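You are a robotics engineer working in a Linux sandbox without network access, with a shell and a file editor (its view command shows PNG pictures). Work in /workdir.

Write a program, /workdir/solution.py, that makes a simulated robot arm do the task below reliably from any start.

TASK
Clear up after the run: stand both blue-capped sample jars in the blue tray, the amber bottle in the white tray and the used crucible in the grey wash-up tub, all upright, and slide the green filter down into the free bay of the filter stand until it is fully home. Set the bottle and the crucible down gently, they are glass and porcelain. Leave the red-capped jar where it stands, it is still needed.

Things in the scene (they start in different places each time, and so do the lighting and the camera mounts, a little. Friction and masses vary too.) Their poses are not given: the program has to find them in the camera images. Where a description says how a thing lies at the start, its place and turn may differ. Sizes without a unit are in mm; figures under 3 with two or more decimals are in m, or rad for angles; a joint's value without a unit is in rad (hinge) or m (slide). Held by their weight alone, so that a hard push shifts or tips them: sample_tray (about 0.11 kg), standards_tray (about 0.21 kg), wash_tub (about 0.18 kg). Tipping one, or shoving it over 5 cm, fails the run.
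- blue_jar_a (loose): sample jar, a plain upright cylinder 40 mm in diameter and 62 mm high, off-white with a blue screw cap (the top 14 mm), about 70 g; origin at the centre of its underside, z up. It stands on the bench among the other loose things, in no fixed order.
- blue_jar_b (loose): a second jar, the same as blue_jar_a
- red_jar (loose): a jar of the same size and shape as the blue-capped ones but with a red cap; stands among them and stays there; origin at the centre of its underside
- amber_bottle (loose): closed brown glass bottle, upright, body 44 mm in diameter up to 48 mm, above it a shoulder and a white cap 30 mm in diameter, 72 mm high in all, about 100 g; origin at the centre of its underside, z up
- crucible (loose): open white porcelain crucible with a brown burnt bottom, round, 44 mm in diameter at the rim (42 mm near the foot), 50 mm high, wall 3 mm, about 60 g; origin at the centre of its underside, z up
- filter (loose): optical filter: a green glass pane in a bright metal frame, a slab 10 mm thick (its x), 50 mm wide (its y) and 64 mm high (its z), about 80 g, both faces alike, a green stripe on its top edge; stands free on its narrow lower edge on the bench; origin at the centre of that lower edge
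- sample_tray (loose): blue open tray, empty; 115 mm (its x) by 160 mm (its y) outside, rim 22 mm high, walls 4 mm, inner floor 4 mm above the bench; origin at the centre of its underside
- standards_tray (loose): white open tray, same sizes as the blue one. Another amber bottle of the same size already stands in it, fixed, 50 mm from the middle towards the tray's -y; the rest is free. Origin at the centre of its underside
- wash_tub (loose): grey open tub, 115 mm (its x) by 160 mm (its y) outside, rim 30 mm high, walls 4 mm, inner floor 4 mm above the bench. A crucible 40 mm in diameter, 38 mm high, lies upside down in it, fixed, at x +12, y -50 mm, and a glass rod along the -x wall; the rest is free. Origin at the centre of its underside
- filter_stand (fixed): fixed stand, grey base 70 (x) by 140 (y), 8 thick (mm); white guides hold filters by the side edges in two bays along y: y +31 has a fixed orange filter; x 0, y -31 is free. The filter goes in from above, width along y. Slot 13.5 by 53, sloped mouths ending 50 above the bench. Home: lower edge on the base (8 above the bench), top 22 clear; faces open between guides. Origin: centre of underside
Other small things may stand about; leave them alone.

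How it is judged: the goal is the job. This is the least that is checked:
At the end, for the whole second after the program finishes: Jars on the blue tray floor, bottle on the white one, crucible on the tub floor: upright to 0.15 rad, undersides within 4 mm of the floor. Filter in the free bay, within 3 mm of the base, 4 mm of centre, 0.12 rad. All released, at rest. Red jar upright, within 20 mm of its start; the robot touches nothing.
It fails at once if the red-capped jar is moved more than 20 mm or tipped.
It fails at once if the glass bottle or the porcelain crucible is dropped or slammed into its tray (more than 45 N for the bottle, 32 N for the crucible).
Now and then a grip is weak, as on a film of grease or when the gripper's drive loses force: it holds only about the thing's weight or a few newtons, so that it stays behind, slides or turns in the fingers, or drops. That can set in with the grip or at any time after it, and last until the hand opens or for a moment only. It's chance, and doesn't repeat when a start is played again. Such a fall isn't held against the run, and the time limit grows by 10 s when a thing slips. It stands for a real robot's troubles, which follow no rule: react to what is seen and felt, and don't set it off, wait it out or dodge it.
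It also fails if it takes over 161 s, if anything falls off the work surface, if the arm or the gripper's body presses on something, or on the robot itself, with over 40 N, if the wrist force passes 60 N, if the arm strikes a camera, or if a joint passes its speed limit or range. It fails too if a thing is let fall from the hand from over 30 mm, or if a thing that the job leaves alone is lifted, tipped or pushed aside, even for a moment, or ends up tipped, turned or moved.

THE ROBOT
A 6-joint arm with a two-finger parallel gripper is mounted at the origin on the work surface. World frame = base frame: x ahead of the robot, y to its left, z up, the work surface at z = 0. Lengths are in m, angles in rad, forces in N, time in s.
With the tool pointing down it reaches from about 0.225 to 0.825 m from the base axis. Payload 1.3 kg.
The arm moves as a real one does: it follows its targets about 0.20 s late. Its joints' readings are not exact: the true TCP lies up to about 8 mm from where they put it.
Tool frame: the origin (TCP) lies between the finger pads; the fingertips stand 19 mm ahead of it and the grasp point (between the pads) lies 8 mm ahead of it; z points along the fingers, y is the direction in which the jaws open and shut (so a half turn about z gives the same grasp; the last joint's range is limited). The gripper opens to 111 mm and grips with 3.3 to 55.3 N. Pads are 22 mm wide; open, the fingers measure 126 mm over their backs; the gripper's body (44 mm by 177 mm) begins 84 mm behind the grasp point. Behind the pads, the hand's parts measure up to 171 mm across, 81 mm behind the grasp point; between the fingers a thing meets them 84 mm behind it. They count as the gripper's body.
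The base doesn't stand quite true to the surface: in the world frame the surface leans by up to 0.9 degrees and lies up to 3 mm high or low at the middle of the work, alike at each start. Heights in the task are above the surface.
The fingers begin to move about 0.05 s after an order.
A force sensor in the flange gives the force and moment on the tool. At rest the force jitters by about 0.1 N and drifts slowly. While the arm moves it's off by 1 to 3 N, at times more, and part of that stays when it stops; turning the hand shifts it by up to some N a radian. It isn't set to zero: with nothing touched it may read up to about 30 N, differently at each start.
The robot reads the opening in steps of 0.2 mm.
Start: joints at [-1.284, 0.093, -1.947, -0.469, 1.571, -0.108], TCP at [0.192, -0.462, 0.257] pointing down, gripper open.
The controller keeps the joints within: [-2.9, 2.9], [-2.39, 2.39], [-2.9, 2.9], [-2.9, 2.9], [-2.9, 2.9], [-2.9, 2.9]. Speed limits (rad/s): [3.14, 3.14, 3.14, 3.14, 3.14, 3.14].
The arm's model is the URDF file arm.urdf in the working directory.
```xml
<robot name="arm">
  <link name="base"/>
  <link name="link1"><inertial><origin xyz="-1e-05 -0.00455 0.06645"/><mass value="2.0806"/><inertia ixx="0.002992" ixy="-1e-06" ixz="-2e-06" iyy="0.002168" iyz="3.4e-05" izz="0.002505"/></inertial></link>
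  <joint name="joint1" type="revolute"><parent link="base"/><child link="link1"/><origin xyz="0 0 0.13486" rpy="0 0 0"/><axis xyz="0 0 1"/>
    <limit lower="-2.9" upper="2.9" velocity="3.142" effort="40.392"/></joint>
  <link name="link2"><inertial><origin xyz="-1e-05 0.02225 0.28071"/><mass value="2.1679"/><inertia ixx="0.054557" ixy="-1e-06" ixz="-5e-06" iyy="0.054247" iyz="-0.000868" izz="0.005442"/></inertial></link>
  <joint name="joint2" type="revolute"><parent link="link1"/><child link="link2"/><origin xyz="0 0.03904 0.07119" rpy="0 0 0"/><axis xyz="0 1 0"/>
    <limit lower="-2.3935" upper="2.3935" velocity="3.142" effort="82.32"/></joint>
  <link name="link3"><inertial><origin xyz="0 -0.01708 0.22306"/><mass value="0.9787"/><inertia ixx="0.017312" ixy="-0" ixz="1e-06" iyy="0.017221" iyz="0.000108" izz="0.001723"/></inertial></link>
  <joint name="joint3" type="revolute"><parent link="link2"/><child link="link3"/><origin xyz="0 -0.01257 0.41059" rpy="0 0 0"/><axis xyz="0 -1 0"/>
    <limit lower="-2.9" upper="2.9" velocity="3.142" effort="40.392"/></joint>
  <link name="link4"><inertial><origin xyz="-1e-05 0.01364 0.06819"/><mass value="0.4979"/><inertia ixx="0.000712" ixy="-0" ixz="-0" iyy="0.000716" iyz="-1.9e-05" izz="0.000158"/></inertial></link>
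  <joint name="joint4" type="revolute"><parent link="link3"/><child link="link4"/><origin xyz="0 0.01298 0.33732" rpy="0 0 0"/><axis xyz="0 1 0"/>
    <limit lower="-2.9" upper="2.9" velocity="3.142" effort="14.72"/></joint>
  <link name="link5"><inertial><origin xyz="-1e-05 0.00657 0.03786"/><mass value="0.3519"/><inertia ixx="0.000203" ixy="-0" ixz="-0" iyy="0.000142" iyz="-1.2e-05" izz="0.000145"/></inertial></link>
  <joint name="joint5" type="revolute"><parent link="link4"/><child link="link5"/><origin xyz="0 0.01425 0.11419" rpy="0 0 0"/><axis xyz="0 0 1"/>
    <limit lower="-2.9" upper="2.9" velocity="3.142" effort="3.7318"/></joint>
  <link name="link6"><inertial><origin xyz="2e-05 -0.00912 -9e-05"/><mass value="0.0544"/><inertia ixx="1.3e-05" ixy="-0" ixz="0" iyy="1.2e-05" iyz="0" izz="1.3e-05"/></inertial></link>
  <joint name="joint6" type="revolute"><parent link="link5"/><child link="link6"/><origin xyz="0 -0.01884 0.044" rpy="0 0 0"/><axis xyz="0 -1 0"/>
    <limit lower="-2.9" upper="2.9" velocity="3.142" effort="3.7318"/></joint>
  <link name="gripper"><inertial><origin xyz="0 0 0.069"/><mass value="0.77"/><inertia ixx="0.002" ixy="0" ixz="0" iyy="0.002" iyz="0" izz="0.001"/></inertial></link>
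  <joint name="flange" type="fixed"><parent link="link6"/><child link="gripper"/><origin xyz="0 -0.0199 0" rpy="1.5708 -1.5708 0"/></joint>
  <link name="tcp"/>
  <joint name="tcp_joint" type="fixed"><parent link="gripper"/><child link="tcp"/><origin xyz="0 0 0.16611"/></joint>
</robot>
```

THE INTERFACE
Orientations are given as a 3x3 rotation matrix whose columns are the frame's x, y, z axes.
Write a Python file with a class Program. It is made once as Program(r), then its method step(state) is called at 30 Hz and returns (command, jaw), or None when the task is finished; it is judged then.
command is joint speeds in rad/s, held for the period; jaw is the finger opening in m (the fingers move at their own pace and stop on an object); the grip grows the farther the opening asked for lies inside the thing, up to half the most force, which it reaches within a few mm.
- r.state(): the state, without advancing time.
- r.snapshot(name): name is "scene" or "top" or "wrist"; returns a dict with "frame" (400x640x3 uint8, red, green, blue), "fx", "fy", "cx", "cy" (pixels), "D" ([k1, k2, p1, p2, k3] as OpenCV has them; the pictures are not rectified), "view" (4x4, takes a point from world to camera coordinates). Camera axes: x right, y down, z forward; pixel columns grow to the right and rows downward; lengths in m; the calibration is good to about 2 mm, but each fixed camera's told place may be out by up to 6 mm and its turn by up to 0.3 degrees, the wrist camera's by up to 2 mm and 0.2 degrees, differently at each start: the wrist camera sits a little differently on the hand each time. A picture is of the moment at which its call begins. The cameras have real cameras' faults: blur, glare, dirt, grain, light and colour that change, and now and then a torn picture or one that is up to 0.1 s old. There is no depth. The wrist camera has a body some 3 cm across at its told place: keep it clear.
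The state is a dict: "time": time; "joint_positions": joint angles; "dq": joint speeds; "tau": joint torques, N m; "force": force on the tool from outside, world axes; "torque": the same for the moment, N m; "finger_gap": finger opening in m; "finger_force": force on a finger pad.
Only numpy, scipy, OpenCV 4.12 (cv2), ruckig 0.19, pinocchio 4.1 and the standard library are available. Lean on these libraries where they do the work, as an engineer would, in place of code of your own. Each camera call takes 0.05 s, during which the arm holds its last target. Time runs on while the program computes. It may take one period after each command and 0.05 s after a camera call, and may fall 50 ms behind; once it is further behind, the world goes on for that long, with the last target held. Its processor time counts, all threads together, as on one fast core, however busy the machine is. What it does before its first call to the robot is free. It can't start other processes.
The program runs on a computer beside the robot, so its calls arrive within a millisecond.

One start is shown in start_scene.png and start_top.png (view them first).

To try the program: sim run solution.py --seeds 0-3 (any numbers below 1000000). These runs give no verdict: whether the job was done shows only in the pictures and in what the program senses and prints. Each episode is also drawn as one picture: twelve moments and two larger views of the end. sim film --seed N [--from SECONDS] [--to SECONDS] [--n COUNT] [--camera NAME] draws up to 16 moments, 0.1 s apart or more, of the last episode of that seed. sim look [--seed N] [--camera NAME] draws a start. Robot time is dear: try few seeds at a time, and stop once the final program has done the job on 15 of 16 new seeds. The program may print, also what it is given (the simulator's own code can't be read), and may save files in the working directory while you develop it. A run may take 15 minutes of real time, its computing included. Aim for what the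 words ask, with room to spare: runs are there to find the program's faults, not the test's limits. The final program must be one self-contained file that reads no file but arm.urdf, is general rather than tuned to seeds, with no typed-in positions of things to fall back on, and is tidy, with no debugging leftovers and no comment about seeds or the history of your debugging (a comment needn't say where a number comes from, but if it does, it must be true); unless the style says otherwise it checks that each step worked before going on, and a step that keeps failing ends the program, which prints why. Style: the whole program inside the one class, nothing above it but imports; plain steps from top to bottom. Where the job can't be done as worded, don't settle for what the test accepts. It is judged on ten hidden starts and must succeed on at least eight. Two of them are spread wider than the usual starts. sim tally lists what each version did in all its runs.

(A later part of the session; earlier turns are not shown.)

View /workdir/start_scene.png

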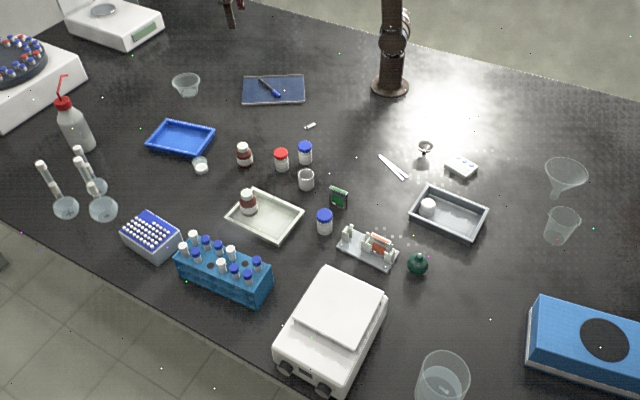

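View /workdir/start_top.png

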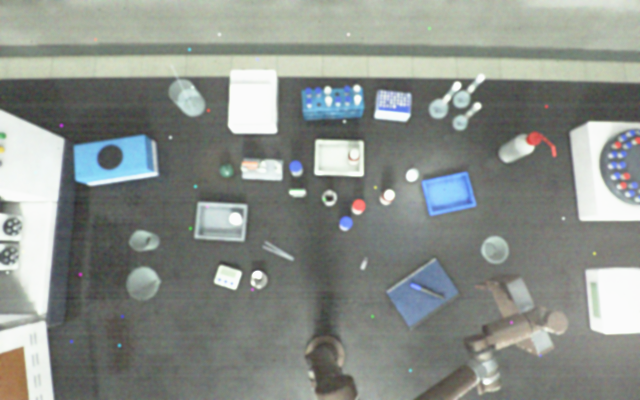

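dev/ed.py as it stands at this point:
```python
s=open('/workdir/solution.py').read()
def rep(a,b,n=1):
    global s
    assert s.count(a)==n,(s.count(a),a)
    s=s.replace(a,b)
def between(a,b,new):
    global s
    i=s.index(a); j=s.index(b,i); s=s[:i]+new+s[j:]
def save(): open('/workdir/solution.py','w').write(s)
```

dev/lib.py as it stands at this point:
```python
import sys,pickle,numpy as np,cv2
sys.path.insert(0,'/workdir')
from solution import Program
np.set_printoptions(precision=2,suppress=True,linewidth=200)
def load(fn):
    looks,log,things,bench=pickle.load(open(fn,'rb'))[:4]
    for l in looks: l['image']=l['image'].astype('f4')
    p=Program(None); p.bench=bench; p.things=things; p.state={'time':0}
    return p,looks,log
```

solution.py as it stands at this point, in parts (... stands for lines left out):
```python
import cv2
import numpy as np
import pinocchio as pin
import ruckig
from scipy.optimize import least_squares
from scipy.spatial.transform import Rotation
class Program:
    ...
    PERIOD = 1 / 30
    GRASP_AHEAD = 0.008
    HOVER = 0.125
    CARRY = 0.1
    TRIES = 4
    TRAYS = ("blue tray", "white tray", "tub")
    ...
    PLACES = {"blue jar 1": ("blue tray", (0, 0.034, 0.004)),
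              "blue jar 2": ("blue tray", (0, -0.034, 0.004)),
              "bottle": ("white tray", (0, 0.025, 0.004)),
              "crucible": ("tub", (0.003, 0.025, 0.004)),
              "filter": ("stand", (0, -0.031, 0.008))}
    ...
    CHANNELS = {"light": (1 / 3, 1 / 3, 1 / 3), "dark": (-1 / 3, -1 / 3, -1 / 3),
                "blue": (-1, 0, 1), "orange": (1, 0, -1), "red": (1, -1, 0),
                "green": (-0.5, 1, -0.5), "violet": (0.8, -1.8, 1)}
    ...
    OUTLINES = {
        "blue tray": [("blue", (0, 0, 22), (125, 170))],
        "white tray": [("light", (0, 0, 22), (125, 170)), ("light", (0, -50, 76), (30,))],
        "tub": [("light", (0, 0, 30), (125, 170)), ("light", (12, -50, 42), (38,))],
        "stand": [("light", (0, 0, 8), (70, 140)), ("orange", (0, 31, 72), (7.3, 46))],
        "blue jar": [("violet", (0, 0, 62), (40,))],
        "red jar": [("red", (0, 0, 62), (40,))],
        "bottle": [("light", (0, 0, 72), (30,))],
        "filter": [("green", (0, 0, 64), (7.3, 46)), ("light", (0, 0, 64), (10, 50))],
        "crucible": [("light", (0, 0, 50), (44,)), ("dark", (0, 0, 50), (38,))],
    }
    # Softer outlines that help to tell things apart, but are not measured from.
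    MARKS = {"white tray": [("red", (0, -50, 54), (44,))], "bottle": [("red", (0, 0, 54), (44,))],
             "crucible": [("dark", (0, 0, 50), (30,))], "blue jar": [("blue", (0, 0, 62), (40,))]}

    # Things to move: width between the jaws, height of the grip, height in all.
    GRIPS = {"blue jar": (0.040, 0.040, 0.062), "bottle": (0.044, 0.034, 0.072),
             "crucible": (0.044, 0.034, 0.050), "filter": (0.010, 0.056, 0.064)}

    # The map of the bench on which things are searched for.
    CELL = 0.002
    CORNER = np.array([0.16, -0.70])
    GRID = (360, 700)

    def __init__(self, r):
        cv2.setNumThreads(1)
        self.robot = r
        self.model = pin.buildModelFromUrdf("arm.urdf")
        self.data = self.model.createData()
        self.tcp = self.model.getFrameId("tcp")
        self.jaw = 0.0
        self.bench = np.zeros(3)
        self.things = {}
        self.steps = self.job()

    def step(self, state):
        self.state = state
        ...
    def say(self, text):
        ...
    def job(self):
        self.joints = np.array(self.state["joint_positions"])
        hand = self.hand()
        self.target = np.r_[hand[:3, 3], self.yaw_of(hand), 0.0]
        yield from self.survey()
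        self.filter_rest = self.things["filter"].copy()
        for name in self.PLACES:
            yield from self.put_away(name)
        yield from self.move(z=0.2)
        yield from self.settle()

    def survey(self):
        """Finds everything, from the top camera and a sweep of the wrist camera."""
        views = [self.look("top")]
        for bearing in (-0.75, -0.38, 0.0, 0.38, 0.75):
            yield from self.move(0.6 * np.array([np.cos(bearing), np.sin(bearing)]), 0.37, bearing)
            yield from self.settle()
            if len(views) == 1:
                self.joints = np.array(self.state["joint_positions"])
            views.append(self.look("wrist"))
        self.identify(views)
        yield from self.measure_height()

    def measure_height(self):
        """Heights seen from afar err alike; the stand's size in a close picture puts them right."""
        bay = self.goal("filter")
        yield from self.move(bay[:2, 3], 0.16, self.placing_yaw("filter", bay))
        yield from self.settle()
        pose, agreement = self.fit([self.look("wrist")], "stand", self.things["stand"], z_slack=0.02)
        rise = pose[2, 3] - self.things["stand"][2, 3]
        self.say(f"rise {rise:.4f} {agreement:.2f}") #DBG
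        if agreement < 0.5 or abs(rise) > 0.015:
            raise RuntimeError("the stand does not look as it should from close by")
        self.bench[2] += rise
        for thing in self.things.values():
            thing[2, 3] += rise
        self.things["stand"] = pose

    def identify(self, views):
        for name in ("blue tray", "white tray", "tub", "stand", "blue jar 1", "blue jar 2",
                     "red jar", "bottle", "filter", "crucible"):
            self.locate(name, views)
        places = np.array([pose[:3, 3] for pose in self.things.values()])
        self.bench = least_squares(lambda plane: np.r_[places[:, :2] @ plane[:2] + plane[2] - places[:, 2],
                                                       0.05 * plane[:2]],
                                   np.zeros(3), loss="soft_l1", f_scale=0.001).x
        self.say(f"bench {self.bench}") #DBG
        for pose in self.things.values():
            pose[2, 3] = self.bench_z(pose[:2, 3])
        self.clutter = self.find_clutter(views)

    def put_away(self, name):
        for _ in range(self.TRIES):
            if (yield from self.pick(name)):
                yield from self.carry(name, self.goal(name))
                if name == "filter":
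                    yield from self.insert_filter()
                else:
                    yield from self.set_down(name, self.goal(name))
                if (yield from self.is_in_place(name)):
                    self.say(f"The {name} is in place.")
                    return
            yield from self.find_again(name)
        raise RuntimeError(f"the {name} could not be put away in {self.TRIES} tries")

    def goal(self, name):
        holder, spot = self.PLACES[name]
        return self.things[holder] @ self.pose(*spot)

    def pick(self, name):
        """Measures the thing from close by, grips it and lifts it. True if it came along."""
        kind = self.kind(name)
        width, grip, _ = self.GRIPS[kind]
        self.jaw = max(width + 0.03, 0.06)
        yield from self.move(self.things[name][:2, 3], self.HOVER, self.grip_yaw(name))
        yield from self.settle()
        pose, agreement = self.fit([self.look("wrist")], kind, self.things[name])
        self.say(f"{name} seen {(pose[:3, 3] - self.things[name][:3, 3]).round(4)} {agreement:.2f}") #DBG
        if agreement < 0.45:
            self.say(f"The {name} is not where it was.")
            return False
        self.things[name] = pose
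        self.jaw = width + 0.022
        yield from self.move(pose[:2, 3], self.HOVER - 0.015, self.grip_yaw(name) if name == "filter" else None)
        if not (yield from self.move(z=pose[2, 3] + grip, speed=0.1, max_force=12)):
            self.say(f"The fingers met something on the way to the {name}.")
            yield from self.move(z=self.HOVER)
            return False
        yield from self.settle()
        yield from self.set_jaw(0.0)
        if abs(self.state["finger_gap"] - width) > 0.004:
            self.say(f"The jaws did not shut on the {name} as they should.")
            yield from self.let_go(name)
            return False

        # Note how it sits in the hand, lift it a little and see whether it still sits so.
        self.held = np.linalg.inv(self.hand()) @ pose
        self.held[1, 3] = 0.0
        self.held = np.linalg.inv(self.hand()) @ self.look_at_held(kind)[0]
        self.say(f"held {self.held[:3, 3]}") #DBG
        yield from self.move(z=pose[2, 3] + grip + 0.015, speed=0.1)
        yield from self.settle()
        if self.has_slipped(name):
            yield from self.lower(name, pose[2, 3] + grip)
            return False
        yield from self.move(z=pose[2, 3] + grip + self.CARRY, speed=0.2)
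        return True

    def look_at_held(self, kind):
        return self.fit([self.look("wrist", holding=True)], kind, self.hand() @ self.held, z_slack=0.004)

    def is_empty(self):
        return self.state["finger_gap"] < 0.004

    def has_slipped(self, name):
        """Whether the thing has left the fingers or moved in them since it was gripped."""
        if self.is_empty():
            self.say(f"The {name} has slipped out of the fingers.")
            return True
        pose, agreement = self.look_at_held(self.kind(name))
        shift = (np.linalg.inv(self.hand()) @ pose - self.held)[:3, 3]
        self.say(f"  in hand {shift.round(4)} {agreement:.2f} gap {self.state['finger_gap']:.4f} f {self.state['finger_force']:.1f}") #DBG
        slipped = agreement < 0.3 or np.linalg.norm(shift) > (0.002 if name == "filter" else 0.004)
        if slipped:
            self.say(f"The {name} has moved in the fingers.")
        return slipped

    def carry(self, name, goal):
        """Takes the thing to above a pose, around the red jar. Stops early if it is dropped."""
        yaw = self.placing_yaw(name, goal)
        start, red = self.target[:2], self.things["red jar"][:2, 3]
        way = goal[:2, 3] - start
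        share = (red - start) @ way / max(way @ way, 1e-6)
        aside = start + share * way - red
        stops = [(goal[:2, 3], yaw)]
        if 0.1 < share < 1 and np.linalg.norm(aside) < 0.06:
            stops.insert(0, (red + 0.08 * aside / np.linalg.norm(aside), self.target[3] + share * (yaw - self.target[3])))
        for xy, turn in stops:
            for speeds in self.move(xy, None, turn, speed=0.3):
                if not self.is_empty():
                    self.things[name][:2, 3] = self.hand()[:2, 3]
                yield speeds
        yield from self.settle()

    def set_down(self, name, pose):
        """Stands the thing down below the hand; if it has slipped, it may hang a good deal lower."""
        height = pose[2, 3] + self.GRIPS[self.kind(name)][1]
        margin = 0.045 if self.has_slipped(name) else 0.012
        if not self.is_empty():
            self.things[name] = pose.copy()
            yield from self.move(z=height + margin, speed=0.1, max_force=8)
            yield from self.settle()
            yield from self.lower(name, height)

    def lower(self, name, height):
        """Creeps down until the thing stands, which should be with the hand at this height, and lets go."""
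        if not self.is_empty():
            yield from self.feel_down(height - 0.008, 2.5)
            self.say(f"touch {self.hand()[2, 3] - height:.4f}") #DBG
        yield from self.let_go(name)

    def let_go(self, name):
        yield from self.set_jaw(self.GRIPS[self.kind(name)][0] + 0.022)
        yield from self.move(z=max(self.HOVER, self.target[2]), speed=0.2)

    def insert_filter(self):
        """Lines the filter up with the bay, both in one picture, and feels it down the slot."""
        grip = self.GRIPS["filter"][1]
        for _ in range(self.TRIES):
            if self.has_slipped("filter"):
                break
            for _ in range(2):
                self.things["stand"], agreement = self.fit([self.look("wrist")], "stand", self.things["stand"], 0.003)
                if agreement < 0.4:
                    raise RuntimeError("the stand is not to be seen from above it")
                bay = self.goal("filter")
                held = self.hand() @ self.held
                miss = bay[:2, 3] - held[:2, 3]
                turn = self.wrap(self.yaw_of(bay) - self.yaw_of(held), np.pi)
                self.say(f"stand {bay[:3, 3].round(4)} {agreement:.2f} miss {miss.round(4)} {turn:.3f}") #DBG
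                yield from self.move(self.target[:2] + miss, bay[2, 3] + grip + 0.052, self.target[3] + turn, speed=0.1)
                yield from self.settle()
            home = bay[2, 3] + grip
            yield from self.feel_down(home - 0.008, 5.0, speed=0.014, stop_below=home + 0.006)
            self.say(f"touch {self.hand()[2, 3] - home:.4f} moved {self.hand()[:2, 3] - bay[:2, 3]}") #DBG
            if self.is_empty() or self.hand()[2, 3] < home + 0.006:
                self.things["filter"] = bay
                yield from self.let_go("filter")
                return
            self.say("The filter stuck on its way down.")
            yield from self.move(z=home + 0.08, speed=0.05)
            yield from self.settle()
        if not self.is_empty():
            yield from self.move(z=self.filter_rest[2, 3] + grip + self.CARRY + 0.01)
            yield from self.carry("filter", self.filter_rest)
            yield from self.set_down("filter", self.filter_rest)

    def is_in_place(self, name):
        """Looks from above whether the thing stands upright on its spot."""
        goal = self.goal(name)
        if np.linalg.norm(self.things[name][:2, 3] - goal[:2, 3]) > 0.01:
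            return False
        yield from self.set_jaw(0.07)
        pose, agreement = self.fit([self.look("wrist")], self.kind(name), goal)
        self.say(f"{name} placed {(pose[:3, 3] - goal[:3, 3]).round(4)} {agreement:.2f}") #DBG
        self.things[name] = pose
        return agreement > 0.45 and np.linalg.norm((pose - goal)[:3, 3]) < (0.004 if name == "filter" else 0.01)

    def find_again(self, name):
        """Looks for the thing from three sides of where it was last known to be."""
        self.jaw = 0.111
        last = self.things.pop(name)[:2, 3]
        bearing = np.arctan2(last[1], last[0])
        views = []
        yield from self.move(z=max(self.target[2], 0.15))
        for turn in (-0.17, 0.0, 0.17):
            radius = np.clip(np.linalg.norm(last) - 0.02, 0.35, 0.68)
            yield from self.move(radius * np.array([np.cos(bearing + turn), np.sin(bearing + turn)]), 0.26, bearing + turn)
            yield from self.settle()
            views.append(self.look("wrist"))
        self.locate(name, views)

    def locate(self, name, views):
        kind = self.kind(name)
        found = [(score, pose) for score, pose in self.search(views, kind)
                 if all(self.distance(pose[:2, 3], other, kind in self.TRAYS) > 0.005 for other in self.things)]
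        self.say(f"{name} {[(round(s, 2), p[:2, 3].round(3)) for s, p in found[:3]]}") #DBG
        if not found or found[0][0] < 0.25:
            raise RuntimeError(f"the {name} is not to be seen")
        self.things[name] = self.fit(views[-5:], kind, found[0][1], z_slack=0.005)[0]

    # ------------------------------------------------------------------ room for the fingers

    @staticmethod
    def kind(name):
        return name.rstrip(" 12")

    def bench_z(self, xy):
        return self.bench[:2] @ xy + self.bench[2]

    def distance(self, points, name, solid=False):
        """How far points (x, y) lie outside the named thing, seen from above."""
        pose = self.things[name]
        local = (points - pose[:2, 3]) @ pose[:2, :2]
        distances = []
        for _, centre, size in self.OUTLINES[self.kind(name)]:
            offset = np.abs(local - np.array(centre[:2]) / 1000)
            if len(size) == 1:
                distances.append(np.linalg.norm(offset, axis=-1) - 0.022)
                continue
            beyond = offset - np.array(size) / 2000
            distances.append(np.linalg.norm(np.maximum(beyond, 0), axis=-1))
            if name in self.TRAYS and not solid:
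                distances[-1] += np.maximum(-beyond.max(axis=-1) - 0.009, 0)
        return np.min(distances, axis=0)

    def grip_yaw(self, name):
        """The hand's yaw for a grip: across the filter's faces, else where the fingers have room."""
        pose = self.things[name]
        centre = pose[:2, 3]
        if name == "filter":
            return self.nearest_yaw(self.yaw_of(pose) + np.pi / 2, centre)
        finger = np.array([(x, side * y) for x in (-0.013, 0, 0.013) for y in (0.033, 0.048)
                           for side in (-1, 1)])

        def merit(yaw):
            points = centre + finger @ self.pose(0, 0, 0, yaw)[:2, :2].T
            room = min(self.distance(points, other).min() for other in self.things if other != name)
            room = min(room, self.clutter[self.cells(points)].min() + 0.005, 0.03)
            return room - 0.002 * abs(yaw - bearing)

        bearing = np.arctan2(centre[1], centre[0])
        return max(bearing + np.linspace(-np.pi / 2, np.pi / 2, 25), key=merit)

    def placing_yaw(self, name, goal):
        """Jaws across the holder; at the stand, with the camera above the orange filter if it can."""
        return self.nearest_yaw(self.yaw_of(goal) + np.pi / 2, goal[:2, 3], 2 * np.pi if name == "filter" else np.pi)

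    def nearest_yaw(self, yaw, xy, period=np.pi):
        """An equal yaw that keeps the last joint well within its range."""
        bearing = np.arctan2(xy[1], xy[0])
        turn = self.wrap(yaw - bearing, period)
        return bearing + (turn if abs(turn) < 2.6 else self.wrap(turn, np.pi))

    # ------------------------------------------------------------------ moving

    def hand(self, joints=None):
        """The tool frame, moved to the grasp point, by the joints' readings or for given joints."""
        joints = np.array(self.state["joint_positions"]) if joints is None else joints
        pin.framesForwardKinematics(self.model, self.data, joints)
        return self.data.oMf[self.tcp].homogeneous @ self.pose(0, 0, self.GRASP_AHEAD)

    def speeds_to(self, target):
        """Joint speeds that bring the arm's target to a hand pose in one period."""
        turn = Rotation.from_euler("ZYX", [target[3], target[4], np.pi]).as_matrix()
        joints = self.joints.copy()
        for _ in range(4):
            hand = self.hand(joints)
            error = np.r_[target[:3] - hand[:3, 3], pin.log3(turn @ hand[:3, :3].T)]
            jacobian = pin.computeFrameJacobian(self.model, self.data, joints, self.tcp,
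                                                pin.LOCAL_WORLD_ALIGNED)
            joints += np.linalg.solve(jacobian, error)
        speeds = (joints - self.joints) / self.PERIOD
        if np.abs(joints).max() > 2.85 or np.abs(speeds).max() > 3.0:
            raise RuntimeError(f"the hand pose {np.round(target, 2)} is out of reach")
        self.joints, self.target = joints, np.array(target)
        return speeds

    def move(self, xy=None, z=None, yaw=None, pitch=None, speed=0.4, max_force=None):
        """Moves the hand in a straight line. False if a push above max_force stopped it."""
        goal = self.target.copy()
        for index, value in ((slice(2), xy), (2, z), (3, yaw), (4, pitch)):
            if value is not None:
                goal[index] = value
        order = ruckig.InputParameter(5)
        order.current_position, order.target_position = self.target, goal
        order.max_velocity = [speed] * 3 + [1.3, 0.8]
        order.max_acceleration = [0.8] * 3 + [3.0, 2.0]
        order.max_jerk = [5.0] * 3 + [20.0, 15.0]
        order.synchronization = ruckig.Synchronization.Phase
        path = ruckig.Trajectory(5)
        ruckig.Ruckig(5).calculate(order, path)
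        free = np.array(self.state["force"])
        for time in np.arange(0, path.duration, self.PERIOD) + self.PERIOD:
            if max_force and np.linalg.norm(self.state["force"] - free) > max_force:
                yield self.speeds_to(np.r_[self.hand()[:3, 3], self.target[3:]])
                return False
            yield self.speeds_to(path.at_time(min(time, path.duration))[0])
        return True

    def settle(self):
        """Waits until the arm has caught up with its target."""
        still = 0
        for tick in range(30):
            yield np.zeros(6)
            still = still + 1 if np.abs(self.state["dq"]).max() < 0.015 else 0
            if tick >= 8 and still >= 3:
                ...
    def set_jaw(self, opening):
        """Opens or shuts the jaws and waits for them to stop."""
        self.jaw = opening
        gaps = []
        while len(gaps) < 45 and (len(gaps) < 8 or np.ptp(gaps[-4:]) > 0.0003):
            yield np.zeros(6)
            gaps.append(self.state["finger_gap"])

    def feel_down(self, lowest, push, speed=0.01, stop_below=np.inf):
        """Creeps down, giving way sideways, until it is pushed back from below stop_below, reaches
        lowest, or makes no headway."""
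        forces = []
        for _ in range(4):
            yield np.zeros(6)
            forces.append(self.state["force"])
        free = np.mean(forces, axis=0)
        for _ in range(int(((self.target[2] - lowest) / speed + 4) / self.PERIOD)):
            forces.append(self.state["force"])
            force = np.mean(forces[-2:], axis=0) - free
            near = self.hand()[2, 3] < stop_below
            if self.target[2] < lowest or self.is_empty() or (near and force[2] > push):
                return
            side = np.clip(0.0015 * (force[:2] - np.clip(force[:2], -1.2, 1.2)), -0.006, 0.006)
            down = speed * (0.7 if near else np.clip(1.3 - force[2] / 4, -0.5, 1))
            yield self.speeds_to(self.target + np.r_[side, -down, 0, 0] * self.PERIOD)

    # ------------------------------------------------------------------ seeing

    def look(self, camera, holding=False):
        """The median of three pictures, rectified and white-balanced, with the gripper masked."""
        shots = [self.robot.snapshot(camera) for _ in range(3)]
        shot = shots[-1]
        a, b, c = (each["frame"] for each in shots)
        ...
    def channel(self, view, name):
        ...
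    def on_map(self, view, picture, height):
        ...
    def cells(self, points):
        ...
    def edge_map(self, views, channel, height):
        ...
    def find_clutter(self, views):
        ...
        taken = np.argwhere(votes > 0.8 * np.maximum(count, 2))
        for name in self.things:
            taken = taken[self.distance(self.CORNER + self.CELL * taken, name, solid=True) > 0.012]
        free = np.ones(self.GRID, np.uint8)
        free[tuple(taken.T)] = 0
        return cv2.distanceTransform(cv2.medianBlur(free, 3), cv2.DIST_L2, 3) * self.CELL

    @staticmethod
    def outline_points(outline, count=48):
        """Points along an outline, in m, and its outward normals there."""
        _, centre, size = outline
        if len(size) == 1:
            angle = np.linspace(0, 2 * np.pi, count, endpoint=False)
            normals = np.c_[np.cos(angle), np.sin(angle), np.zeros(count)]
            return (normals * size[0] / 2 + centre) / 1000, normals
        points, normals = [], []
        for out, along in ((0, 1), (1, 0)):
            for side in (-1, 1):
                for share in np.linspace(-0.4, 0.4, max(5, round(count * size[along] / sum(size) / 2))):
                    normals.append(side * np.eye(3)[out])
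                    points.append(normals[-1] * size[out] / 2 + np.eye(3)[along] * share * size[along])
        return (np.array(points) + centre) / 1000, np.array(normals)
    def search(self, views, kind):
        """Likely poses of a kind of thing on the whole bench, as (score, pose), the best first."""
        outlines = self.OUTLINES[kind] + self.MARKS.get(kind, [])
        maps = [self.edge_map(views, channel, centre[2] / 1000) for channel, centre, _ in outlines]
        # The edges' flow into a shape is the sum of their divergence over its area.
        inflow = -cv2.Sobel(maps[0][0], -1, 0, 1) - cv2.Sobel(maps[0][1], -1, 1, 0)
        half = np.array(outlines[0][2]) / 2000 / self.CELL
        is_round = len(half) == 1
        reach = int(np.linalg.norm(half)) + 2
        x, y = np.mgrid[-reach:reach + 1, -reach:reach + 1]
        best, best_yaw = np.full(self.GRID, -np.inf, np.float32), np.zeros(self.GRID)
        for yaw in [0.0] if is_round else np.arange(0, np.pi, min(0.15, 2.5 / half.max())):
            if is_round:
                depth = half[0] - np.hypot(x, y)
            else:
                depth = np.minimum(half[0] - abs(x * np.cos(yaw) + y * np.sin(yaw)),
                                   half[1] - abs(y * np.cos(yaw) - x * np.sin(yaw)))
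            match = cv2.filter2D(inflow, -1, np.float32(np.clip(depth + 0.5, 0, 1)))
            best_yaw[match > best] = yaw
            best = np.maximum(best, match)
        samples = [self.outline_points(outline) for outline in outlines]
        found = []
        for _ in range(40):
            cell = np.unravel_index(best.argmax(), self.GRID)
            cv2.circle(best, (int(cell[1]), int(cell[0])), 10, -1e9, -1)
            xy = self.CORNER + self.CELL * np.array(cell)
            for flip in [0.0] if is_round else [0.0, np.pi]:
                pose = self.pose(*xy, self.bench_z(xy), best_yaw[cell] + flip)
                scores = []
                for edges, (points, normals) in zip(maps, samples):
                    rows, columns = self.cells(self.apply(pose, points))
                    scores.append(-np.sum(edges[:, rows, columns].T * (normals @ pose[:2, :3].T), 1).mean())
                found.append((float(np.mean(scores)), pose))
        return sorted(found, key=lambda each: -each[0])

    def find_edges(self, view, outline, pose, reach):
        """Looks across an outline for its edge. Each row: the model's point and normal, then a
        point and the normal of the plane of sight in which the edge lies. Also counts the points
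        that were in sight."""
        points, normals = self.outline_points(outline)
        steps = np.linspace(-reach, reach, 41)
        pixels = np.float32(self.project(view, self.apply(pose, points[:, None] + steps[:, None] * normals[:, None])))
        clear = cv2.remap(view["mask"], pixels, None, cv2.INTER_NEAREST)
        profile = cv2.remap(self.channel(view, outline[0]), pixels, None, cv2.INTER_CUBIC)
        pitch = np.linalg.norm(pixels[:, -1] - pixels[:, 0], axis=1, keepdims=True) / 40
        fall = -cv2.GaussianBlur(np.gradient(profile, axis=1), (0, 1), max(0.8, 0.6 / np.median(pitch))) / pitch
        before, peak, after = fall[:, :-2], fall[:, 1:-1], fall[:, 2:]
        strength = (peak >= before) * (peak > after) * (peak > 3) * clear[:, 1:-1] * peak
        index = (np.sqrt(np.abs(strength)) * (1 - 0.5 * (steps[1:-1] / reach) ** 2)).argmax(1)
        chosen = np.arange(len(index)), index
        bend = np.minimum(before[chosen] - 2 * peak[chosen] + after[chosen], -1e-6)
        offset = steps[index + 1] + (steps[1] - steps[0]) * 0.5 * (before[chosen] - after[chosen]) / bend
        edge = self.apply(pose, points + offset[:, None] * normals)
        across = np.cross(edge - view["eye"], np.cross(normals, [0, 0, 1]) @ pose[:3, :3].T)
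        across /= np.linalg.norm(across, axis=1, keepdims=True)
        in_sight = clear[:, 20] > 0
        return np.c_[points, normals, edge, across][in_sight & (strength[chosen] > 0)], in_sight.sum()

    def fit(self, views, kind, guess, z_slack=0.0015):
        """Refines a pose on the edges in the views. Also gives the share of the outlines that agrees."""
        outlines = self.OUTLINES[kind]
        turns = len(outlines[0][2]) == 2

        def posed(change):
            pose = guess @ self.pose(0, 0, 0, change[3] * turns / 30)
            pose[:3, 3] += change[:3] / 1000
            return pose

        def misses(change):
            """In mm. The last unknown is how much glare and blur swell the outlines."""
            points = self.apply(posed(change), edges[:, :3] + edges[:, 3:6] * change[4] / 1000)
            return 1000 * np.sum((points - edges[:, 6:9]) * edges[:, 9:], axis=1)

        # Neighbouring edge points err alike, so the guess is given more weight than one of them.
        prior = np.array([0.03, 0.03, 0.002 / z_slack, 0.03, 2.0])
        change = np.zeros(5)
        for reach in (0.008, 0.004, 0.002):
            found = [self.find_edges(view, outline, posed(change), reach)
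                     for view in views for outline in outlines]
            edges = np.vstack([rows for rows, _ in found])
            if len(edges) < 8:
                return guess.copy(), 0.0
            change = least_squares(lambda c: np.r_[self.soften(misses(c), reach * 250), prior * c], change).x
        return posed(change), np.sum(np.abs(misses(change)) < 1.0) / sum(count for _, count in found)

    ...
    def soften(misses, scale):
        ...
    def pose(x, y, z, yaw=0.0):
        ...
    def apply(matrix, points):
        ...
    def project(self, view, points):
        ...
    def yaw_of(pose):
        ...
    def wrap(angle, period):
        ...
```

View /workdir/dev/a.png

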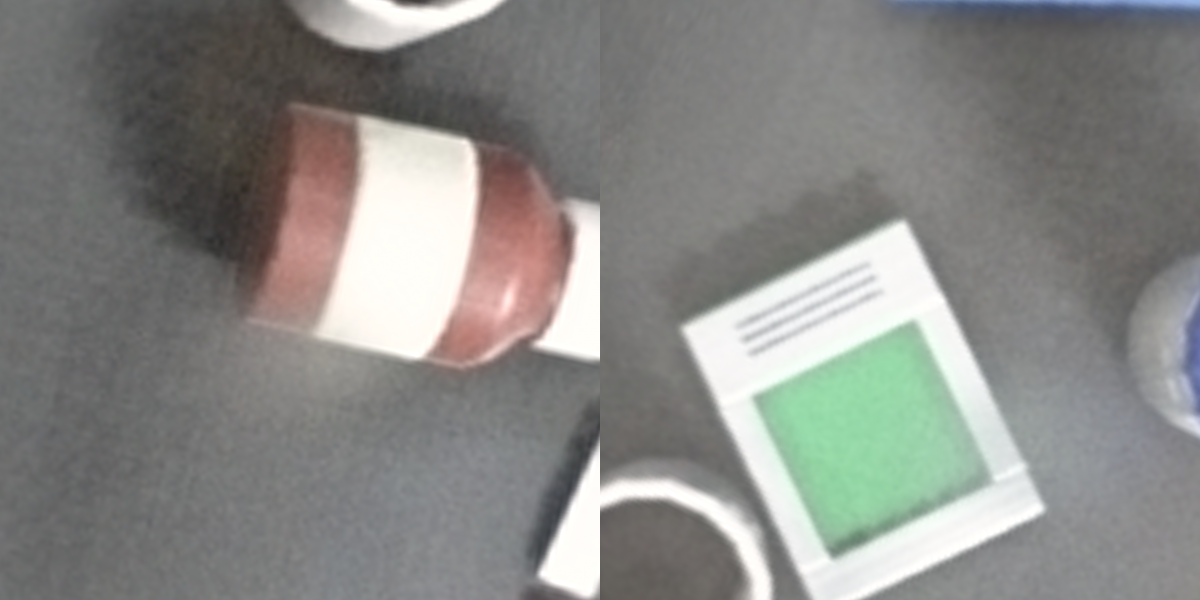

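```bash
cd /workdir/dev; python - <<'E'
from ed import *
between('        "crucible": [("light", (0, 0, 50), (44,)), ("dark", (0, 0, 50), (38,))],','    # The map of the bench','''        "crucible": [("light", (0, 0, 50), (44,)), ("dark", (0, 0, 50), (38,))],
        # Things on their side, with x towards their top.
        "fallen blue jar": [("light", (0, 0, 20), (48, 40)), ("violet", (31, 0, 20), (14, 40))],
        "fallen bottle": [("light", (0, 0, 22), (23, 44)), ("light", (39, 0, 22), (14, 30))],
        "fallen crucible": [("light", (0, 0, 22), (50, 43))],
        "fallen filter": [("light", (0, 0, 10), (64, 50)), ("green", (-5, 0, 8), (36, 36))],
    }
    # Softer outlines that stand in for all but the first when a thing is searched for from afar.
    MARKS = {"white tray": [("light", (0, -50, 76), (30,)), ("red", (0, -50, 54), (44,))],
             "blue jar": [("blue", (0, 0, 62), (40,))],
             "bottle": [("red", (0, 0, 52), (44,))],
             "crucible": [("dark", (0, 0, 50), (30,))],
             "fallen bottle": [("light", (39, 0, 22), (14, 30)), ("red", (3, 0, 22), (56, 44))]}

    # Width between the jaws, and height of the grasp point above the thing's foot.
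    GRIPS = {"blue jar": (0.040, 0.037), "bottle": (0.044, 0.032),
             "crucible": (0.044, 0.032), "filter": (0.010, 0.054)}
    # For a fallen thing: width between the jaws, height of the grasp point, and the foot's -x.
    FALLEN_GRIPS = {"blue jar": (0.040, 0.020, 0.024), "bottle": (0.044, 0.022, 0.025),
                    "crucible": (0.044, 0.022, 0.025), "filter": (0.050, 0.012, 0.032)}

''')
rep('''    TRIES = 4
''','''    FIRM_GRIP = 20.0
    TRIES = 6
''')
between('        self.filter_rest = self.things','    def measure_height','''        for name in self.PLACES:
            yield from self.put_away(name)
        if self.something_fell:
            for name in self.PLACES:
                if not (yield from self.is_in_place(name)):
                    yield from self.put_away(name)
        yield from self.move(z=0.2)
        yield from self.settle()

    def survey(self):
        """Finds everything, from the top camera and a sweep of the wrist camera."""
        views = [self.look("top")]
        views += yield from self.sweep((-0.75,), 0.6, 0.37)
        # The arm's target was not known at the start; now that it has moved, the readings tell it.
        self.joints = np.array(self.state["joint_positions"])
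        views += yield from self.sweep((-0.38, 0.0, 0.38, 0.75), 0.6, 0.37)
        self.identify(views)

    def sweep(self, bearings, radius, height):
        views = []
        for bearing in bearings:
            yield from self.move(radius * self.heading(bearing), height, bearing)
            yield from self.settle()
            views.append(self.look("wrist"))
        return views

''')
rep('''        yield from self.survey()
''','''        yield from self.survey()
        yield from self.measure_height()
''')
rep('''        self.things = {}
''','''        self.things = {}
        self.something_fell = False
''')
rep('''            self.locate(name, views)
        places''','''            score, pose = self.locate(views, self.kind(name))
            if score < 0.2:
                raise RuntimeError(f"the {name} is not to be seen")
            self.things[name] = self.fit(views[1:], self.kind(name), pose, z_slack=0.005)[0]
        places''')
between('    def put_away(','    # ------------------------------------------------------------------ room','''    def put_away(self, name):
        for _ in range(self.TRIES):
            if not (yield from self.measure(name)):
                yield from self.find_again(name)
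                continue
            rest = self.things[name].copy()
            if not (yield from self.pick(name)):
                continue
            if not (yield from self.carry(name, self.goal(name))):
                continue
            if name != "filter":
                yield from self.set_down(name, self.goal(name))
            elif not (yield from self.insert_filter()):
                if (yield from self.carry(name, rest)):
                    yield from self.set_down(name, rest)
                continue
            if (yield from self.is_in_place(name)):
                self.say(f"The {name} is in place.")
                return
        raise RuntimeError(f"the {name} could not be put away in {self.TRIES} tries")

    def goal(self, name):
        holder, spot = self.PLACES[name]
        return self.things[holder] @ self.pose(*spot)

    def measure(self, name):
        """Hovers above the thing and measures its pose. False if it does not stand there."""
        self.jaw = max(self.GRIPS[self.kind(name)][0] + 0.03, 0.06)
        yield from self.move(self.things[name][:2, 3], self.HOVER, self.grip_yaw(name))
        yield from self.settle()
        pose, agreement = self.fit([self.look("wrist")], self.kind(name), self.things[name])
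        self.say(f"{name} seen {(pose[:3, 3] - self.things[name][:3, 3]).round(4)} {agreement:.2f}") #DBG
        if agreement < 0.55:
            self.say(f"The {name} does not stand where it was.")
            return False
        self.things[name] = pose
        return True

    def pick(self, name):
        """Grips the thing and lifts it. True if it came along; if not, it is left standing."""
        pose = self.things[name]
        width, grip = self.GRIPS[self.kind(name)]
        height = pose[2, 3] + grip
        self.jaw = width + 0.022
        yield from self.move(pose[:2, 3], self.HOVER - 0.015, self.grip_yaw(name) if name == "filter" else None)
        if not (yield from self.move(z=height, speed=0.1, max_force=12)):
            self.say(f"The fingers met something on the way to the {name}.")
            yield from self.move(z=self.HOVER)
            return False
        yield from self.settle()
        yield from self.set_jaw(0.0)

        # The jaws have centred and squared it; the camera tells the rest of how it sits in the hand.
        hand = self.hand()
        offset = self.apply(np.linalg.inv(hand), pose[:3, 3])
        self.held = self.pose(offset[0], 0, offset[2], np.pi / 2) @ np.diag([1, -1, -1, 1])
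        self.held = self.look_at_held(name)[0]
        self.say(f"held {self.held[:3, 3]}") #DBG
        if abs(self.state["finger_gap"] - width) > 0.004 or self.is_weak(name):
            yield from self.let_go(name)
            return False

        yield from self.move(z=height + 0.012, speed=0.1)
        yield from self.settle()
        if self.has_slipped(name) or self.is_weak(name):
            yield from self.lower(name, height)
            return False
        yield from self.move(z=height + self.CARRY, speed=0.2)
        return True

    def look_at_held(self, name):
        """The held thing's pose in the hand, and how well the picture agrees with it."""
        view = self.look("wrist", holding=True)
        pose, agreement = self.fit([view], self.kind(name), self.hand() @ self.held, may_turn=False)
        return np.linalg.inv(self.hand()) @ pose, agreement

    def is_empty(self):
        return self.state["finger_gap"] < 0.004

    def is_weak(self, name):
        weak = self.state["finger_force"] < self.FIRM_GRIP
        if weak:
            self.say(f"The grip on the {name} is weak ({self.state['finger_force']:.0f} N).")
        return weak

    def has_slipped(self, name):
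        """Whether the thing has left the fingers or moved in them since it was gripped."""
        held, agreement = self.look_at_held(name)
        shift = np.linalg.norm((held - self.held)[:3, 3])
        self.say(f"  in hand {(held - self.held)[:3, 3].round(4)} {agreement:.2f} gap {self.state['finger_gap']:.4f} f {self.state['finger_force']:.1f}") #DBG
        slipped = self.is_empty() or agreement < 0.3 or shift > (0.0015 if name == "filter" else 0.0035)
        if slipped:
            self.say(f"The {name} has slipped in the fingers.")
        return slipped

    def carry(self, name, goal):
        """Takes the thing to above a pose, passing by the red jar, not over it. False if it fell."""
        yaw = self.placing_yaw(name, goal)
        start, red = self.target[:2], self.things["red jar"][:2, 3]
        way = goal[:2, 3] - start
        share = (red - start) @ way / max(way @ way, 1e-6)
        aside = start + share * way - red
        stops = [(goal[:2, 3], yaw)]
        if 0.1 < share < 1 and np.linalg.norm(aside) < 0.06:
            stops.insert(0, (red + 0.08 * aside / np.linalg.norm(aside),
                             self.target[3] + share * (yaw - self.target[3])))
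        for xy, turn in stops:
            for speeds in self.move(xy, None, turn, speed=0.3):
                if not self.is_empty():
                    self.things[name][:2, 3] = self.hand()[:2, 3]
                yield speeds
        yield from self.settle()
        if self.is_empty():
            self.say(f"The {name} has fallen from the fingers.")
            yield from self.find_again(name)
            return False
        self.things[name] = goal.copy()
        return True

    def set_down(self, name, pose):
        """Stands the thing down below the hand; if it has slipped, it may hang a good deal lower."""
        height = pose[2, 3] + self.GRIPS[self.kind(name)][1]
        margin = 0.045 if self.has_slipped(name) else 0.012
        if not (yield from self.move(z=height + margin, speed=0.1, max_force=10)):
            self.say(f"The {name} met something early.")
            yield from self.move(z=self.target[2] + 0.01)
        yield from self.settle()
        yield from self.lower(name, height)

    def lower(self, name, height):
        """Creeps down until the thing stands, as it should with the hand at this height, and lets go."""
        yield from self.feel_down(height - 0.007, 2.5)
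        self.say(f"touch {self.hand()[2, 3] - height:.4f}") #DBG
        if self.hand()[2, 3] > height + 0.045 and not self.is_empty():
            raise RuntimeError(f"something is in the way of the {name}")
        yield from self.let_go(name)

    def let_go(self, name):
        yield from self.set_jaw(self.GRIPS[self.kind(name)][0] + 0.022)
        yield from self.move(z=max(self.HOVER, self.target[2]), speed=0.2)

    def insert_filter(self):
        """Lines the filter up with the bay and feels it down the slot. False if it is still in hand."""
        grip = self.GRIPS["filter"][1]
        for _ in range(2):
            sag = 0.018 if self.has_slipped("filter") else 0.0
            for _ in range(2):
                self.things["stand"], agreement = self.fit([self.look("wrist")], "stand", self.things["stand"])
                if agreement < 0.4:
                    raise RuntimeError("the stand is not to be seen from above it")
                bay, held = self.goal("filter"), self.hand() @ self.held
                home = bay[2, 3] + grip
                miss = bay[:2, 3] - held[:2, 3]
                turn = self.wrap(self.yaw_of(bay) - self.yaw_of(held), np.pi)
                self.say(f"stand {bay[:3, 3].round(4)} {agreement:.2f} miss {miss.round(4)} {turn:.3f}") #DBG
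                yield from self.move(self.target[:2] + miss, home + 0.05 + sag, self.target[3] + turn, speed=0.1)
                yield from self.settle()
            yield from self.feel_down(home - 0.007, 5.0, speed=0.014, stop_below=home + 0.006 + sag)
            self.say(f"touch {self.hand()[2, 3] - home:.4f} moved {(self.hand() @ self.held)[:2, 3] - bay[:2, 3]}") #DBG
            if self.is_empty() or self.hand()[2, 3] < home + 0.006 + sag:
                yield from self.let_go("filter")
                return True
            self.say("The filter stuck on its way down.")
            yield from self.move(z=home + self.CARRY, speed=0.08)
            yield from self.settle()
        return False

    def is_in_place(self, name):
        """Looks from above whether the thing stands upright on its spot."""
        goal = self.goal(name)
        self.jaw = 0.075
        yield from self.move(goal[:2, 3], self.HOVER, self.placing_yaw(name, goal))
        yield from self.settle()
        pose, agreement = self.fit([self.look("wrist")], self.kind(name), goal)
        self.say(f"{name} placed {(pose[:3, 3] - goal[:3, 3]).round(4)} {agreement:.2f}") #DBG
        self.things[name] = pose
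        return agreement > 0.4 and np.linalg.norm((pose - goal)[:3, 3]) < (0.004 if name == "filter" else 0.01)

    # ------------------------------------------------------------------ after a fall

    def find_again(self, name):
        """Looks for the thing near its last place, then everywhere, and stands it up if it lies."""
        self.something_fell = True
        self.jaw = 0.111
        last = self.things.pop(name)[:2, 3]
        near = self.bearing(last) + np.array([-0.17, 0.0, 0.17])
        everywhere = np.linspace(-0.75, 0.75, 5)
        yield from self.move(z=max(self.target[2], 0.15))
        for bearings, radius, height in ((near, np.clip(np.linalg.norm(last), 0.38, 0.68), 0.28),
                                         (everywhere, 0.58, 0.37)):
            views = yield from self.sweep(sorted(bearings, key=lambda b: abs(b - bearings[0])), radius, height)
            found = {kind: self.locate(views, kind) for kind in (self.kind(name), "fallen " + self.kind(name))}
            kind = max(found, key=lambda each: found[each][0])
            score, pose = found[kind]
            if score > 0.3:
                break
        else:
            raise RuntimeError(f"the {name} is nowhere to be seen")
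        pose[2, 3] = self.floor_z(pose[:2, 3])
        pose = self.fit(views, kind, pose)[0]
        if kind.startswith("fallen"):
            self.say(f"The {name} lies on its side.")
            pose = yield from self.stand_up(name, pose)
        self.things[name] = pose

    def stand_up(self, name, pose):
        """Grips a fallen thing with the hand leaning towards its top, gives it a quarter turn and
        stands it on a free spot. Returns where it should now be."""
        kind = self.kind(name)
        width, grip, foot = self.FALLEN_GRIPS[kind]
        if kind == "crucible":
            pose = yield from self.find_mouth(pose)
        yaw = self.nearest_yaw(self.yaw_of(pose), pose[:2, 3], 2 * np.pi)
        lean = np.sign(np.cos(yaw - self.yaw_of(pose)))
        yield from self.move(pose[:2, 3], self.HOVER, yaw)
        yield from self.settle()
        pose = self.fit([self.look("wrist")], "fallen " + kind, pose)[0]
        yaw += self.wrap(self.yaw_of(pose) - yaw, np.pi)
        self.say(f"fallen {pose[:3, 3]} {yaw:.2f} {lean}") #DBG

        self.jaw = width + 0.016
        yield from self.move(self.apply(pose, np.array([0.004, 0, 0]))[:2], None, yaw, lean * np.pi / 6)
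        yield from self.move(z=pose[2, 3] + grip + 0.014, speed=0.1, max_force=10)
        yield from self.settle()
        yield from self.feel_down(pose[2, 3] + grip, 2.5, holding=False)
        yield from self.move(z=max(self.target[2], self.hand()[2, 3] + 0.0005))
        self.say(f"down {self.hand()[2, 3] - pose[2, 3]:.4f}") #DBG
        yield from self.set_jaw(0.0)
        gripped = abs(self.state["finger_gap"] - width) < 0.005 and not self.is_weak(name)
        if not gripped:
            yield from self.set_jaw(width + 0.016)
        yield from self.move(z=self.HOVER + 0.01, speed=0.15)

        spot = self.pose(*pose[:3, 3])
        if gripped and not self.is_empty():
            spot = self.free_spot(pose[:2, 3], yaw, lean)
            yield from self.move(spot[:2, 3], None, self.nearest_yaw(self.yaw_of(spot), spot[:2, 3], 2 * np.pi), 0.0)
            yield from self.move(pitch=-lean * np.pi / 3)
            yield from self.move(z=spot[2, 3] + foot + 0.02, speed=0.1, max_force=10)
            yield from self.settle()
            yield from self.feel_down(spot[2, 3] + foot - 0.008, 2.5)
            self.say(f"stood {self.hand()[2, 3] - spot[2, 3] - foot:.4f} at {spot[:2, 3]}") #DBG
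            yield from self.set_jaw(width + 0.022)
            yield from self.move(z=self.HOVER + 0.01, speed=0.15)
            if kind == "filter":
                spot = spot @ self.pose(lean * 0.011, 0, 0)
        yield from self.move(pitch=0.0)
        return spot

    def find_mouth(self, pose):
        """Looks at both ends of the fallen crucible and turns its pose so that x is towards the rim."""
        ends = [pose, pose @ self.pose(0, 0, 0, np.pi)]
        on_side = np.array([[0, 0, 1, -0.025], [0, 1, 0, 0], [-1, 0, 0, 0.022], [0, 0, 0, 1]])
        yaw = self.nearest_yaw(self.yaw_of(pose) + np.pi / 2, pose[:2, 3])
        agreements = []
        for end in ends:
            eye = self.apply(end, np.array([0.17, 0, 0]))[:2]
            yield from self.move(eye - 0.05 * self.heading(yaw), self.HOVER, yaw)
            yield from self.settle()
            agreements.append(self.fit([self.look("wrist")], "crucible", end @ on_side)[1])
        self.say(f"mouth {agreements}") #DBG
        return ends[int(np.argmax(agreements))]

    def free_spot(self, near, yaw, lean):
        """A pose on the bench with room for a thing and, to one side, for the leaning hand."""
        footprint = np.array([(x, y) for x in (-0.035, 0, 0.035) for y in (-0.045, 0, 0.045)]
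                             + [(-lean * x, y) for x in (0.07, 0.1, 0.13) for y in np.linspace(-0.09, 0.09, 7)])
        side = np.copysign(np.pi / 2, yaw - self.bearing(near))
        spots = [self.pose(*radius * self.heading(bearing), 0, bearing + turn) for turn in (side, -side)
                 for radius in np.arange(0.38, 0.62, 0.02) for bearing in np.arange(-0.7, 0.7, 0.05)]

        def merit(spot):
            room = self.room(spot[:2, 3] + footprint @ spot[:2, :2].T, solid=True)
            return (min(room[:9].min(), 0.025) + np.minimum(room[9:], 0.015).mean() + min(room[9:].min(), 0.015)
                    - 0.01 * np.linalg.norm(spot[:2, 3] - near))

        spot = max(spots, key=merit)
        spot[2, 3] = self.bench_z(spot[:2, 3])
        return spot

''')
rep('''    def distance(self''','''    def floor_z(self, xy):
        in_tray = any(self.distance(xy, tray, solid=True) == 0 for tray in self.TRAYS)
        return self.bench_z(xy) + 0.004 * in_tray

    def room(self, points, solid=False, but=None):
        """How far points (x, y) lie from all things but one, and from the clutter."""
        return np.min([self.distance(points, name, solid) for name in self.things if name != but]
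                      + [self.clutter[self.cells(points)] + 0.005], axis=0)

    def distance(self''')
between('            room = min(self.distance(points, other)','        return max(bearing +','''            return min(self.room(points, but=name).min(), 0.03) - 0.002 * abs(yaw - bearing)

        bearing = self.bearing(centre)
''')
rep('        bearing = np.arctan2(xy[1], xy[0])\n','        bearing = self.bearing(xy)\n')
rep('abs(turn) < 2.6','abs(turn) < 2.5')
rep('np.arange(0, path.duration, self.PERIOD)','np.arange(0, path.duration + (0.2 if max_force else 0), self.PERIOD)')
between('    def feel_down','    # ------------------------------------------------------------------ seeing','''    def feel_down(self, lowest, push, speed=0.014, stop_below=np.inf, holding=True):
        """Creeps down, giving way sideways, until it feels a push from below (once under stop_below),
        reaches lowest, loses what it holds or makes no headway."""
        forces, heights = [], []
        for _ in range(4):
            yield np.zeros(6)
            forces.append(self.state["force"])
        free = np.mean(forces, axis=0)
        while self.target[2] > lowest and not (holding and self.is_empty()):
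            forces.append(self.state["force"])
            heights.append(self.hand()[2, 3])
            force = np.mean(forces[-2:], axis=0) - free
            near = heights[-1] < stop_below
            if (near and force[2] > push) or (len(heights) > 75 and heights[-75] - heights[-1] < 0.001):
                return
            side = np.clip(0.0015 * (force[:2] - np.clip(force[:2], -1.2, 1.2)), -0.006, 0.006)
            down = 0.008 if near else speed * np.clip(1.3 - force[2] / 4, -0.5, 1)
            yield self.speeds_to(self.target + np.r_[side, -down, 0, 0] * self.PERIOD)

''')
rep('5.0, speed=0.014, stop','5.0, stop'); rep('push, speed=0.014, stop','push, stop'); rep('else speed * np.clip(1.3','else 0.014 * np.clip(1.3')
rep('outlines = self.OUTLINES[kind] + self.MARKS.get(kind, [])','outlines = self.OUTLINES[kind][:1] + self.MARKS.get(kind, self.OUTLINES[kind][1:])')
rep('found.append((float(np.mean(scores)), pose))','found.append((float(np.prod(np.maximum(scores, 0.001)) ** (1 / len(scores))), pose))')
rep('''    def find_edges(''','''    def locate(self, views, kind):
        """The best (score, pose) for a kind of thing that is not some other, known thing."""
        found = [(score, pose) for score, pose in self.search(views, kind)
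                 if self.clutter[self.cells(pose[None, :2, 3])][0] > 0
                 and all(self.distance(pose[:2, 3], name, kind in self.TRAYS) > 0.003 for name in self.things)]
        self.say(f"{kind} {[(round(s, 2), p[:2, 3].round(3)) for s, p in found[:3]]}") #DBG
        return found[0] if found else (0.0, None)

    def find_edges(''')
rep('''        self.things = {}
''','''        self.clutter = np.ones(self.GRID)
        self.things = {}
''')
rep('guess, z_slack=0.0015):','guess, z_slack=0.0015, may_turn=True):')
rep('turns = len(outlines[0][2]) == 2','turns = may_turn and len(outlines[0][2]) == 2')
rep('''    @staticmethod
    def wrap(''','''    @staticmethod
    def bearing(xy):
        return np.arctan2(xy[1], xy[0])

    @staticmethod
    def heading(angle):
        return np.array([np.cos(angle), np.sin(angle)])

    @staticmethod
    def wrap(''')
rep('sorted(bearings, key=lambda b: abs(b - bearings[0]))','bearings')
save()
E
cd ..; cat > dev/t7.py <<'E'
from lib import *
import glob
for fn in sys.argv[1:]:
    p,L,log=load(fn); p.things={}; p.bench=np.zeros(3)
    out=[]
    p.say=lambda t:None
    orig=p.search
    def srch(v,k):
        f=orig(v,k); ok=[(s,q) for s,q in f if all(p.distance(q[:2,3],n,k in p.TRAYS)>.003 for n in p.things)]
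        s0,q0=ok[0]; oth=[s for s,q in ok if np.linalg.norm(q[:2,3]-q0[:2,3])>.04]+[0,0]
        flip=[s for s,q in ok if np.linalg.norm(q[:2,3]-q0[:2,3])<.04 and q[0,0]*q0[0,0]+q[1,0]*q0[1,0]<0]+[0]
        out.append('%s %.2f/%.2f'%(k[:6],s0,max(oth[0],flip[0] if k in('tub','stand','white tray') else 0))); return f
    p.search=srch
    p.identify(L[:6]); print(fn[9:],' | '.join(out))
im=np.clip(p.clutter*8000,0,255).astype('u1')[::-1,::-1]
cv2.imwrite('dev/a.png',np.vstack([np.dstack([im]*3),p.on_map(L[0],L[0]['image'],.03)[::-1,::-1,::-1].clip(0,255).astype('u1')]))
E
python dev/t7.py dev/data/b_*.pkl dev/data/r000.pkl
```

View /workdir/dev/a.png

```text
b_90e1.pkl blue t 0.85/0.44 | white  0.44/0.33 | tub 0.87/0.31 | stand 0.71/0.39 | blue j 0.86/0.85 | blue j 0.85/0.38 | red ja 0.90/0.29 | bottle 0.51/0.25 | filter 0.70/0.29 | crucib 0.50/0.32
b_ebf6.pkl blue t 0.86/0.40 | white  0.57/0.06 | tub 0.86/0.24 | stand 0.67/0.33 | blue j 0.84/0.78 | blue j 0.78/0.30 | red ja 0.85/0.24 | bottle 0.35/0.14 | filter 0.61/0.20 | crucib 0.62/0.35
b_f819.pkl blue t 0.85/0.41 | white  0.45/0.23 | tub 0.71/0.24 | stand 0.73/0.39 | blue j 0.84/0.83 | blue j 0.83/0.40 | red ja 0.89/0.30 | bottle 0.44/0.20 | filter 0.59/0.21 | crucib 0.59/0.23
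b_fd30.pkl blue t 0.75/0.37 | white  0.39/0.09 | tub 0.77/0.25 | stand 0.74/0.47 | blue j 0.74/0.70 | blue j 0.70/0.28 | red ja 0.79/0.27 | bottle 0.35/0.17 | filter 0.50/0.23 | crucib 0.58/0.22
r000.pkl blue t 0.84/0.37 | white  0.49/0.24 | tub 0.70/0.25 | stand 0.65/0.41 | blue j 0.76/0.76 | blue j 0.76/0.35 | red ja 0.74/0.28 | bottle 0.43/0.14 | filter 0.44/0.21 | crucib 0.47/0.40
```

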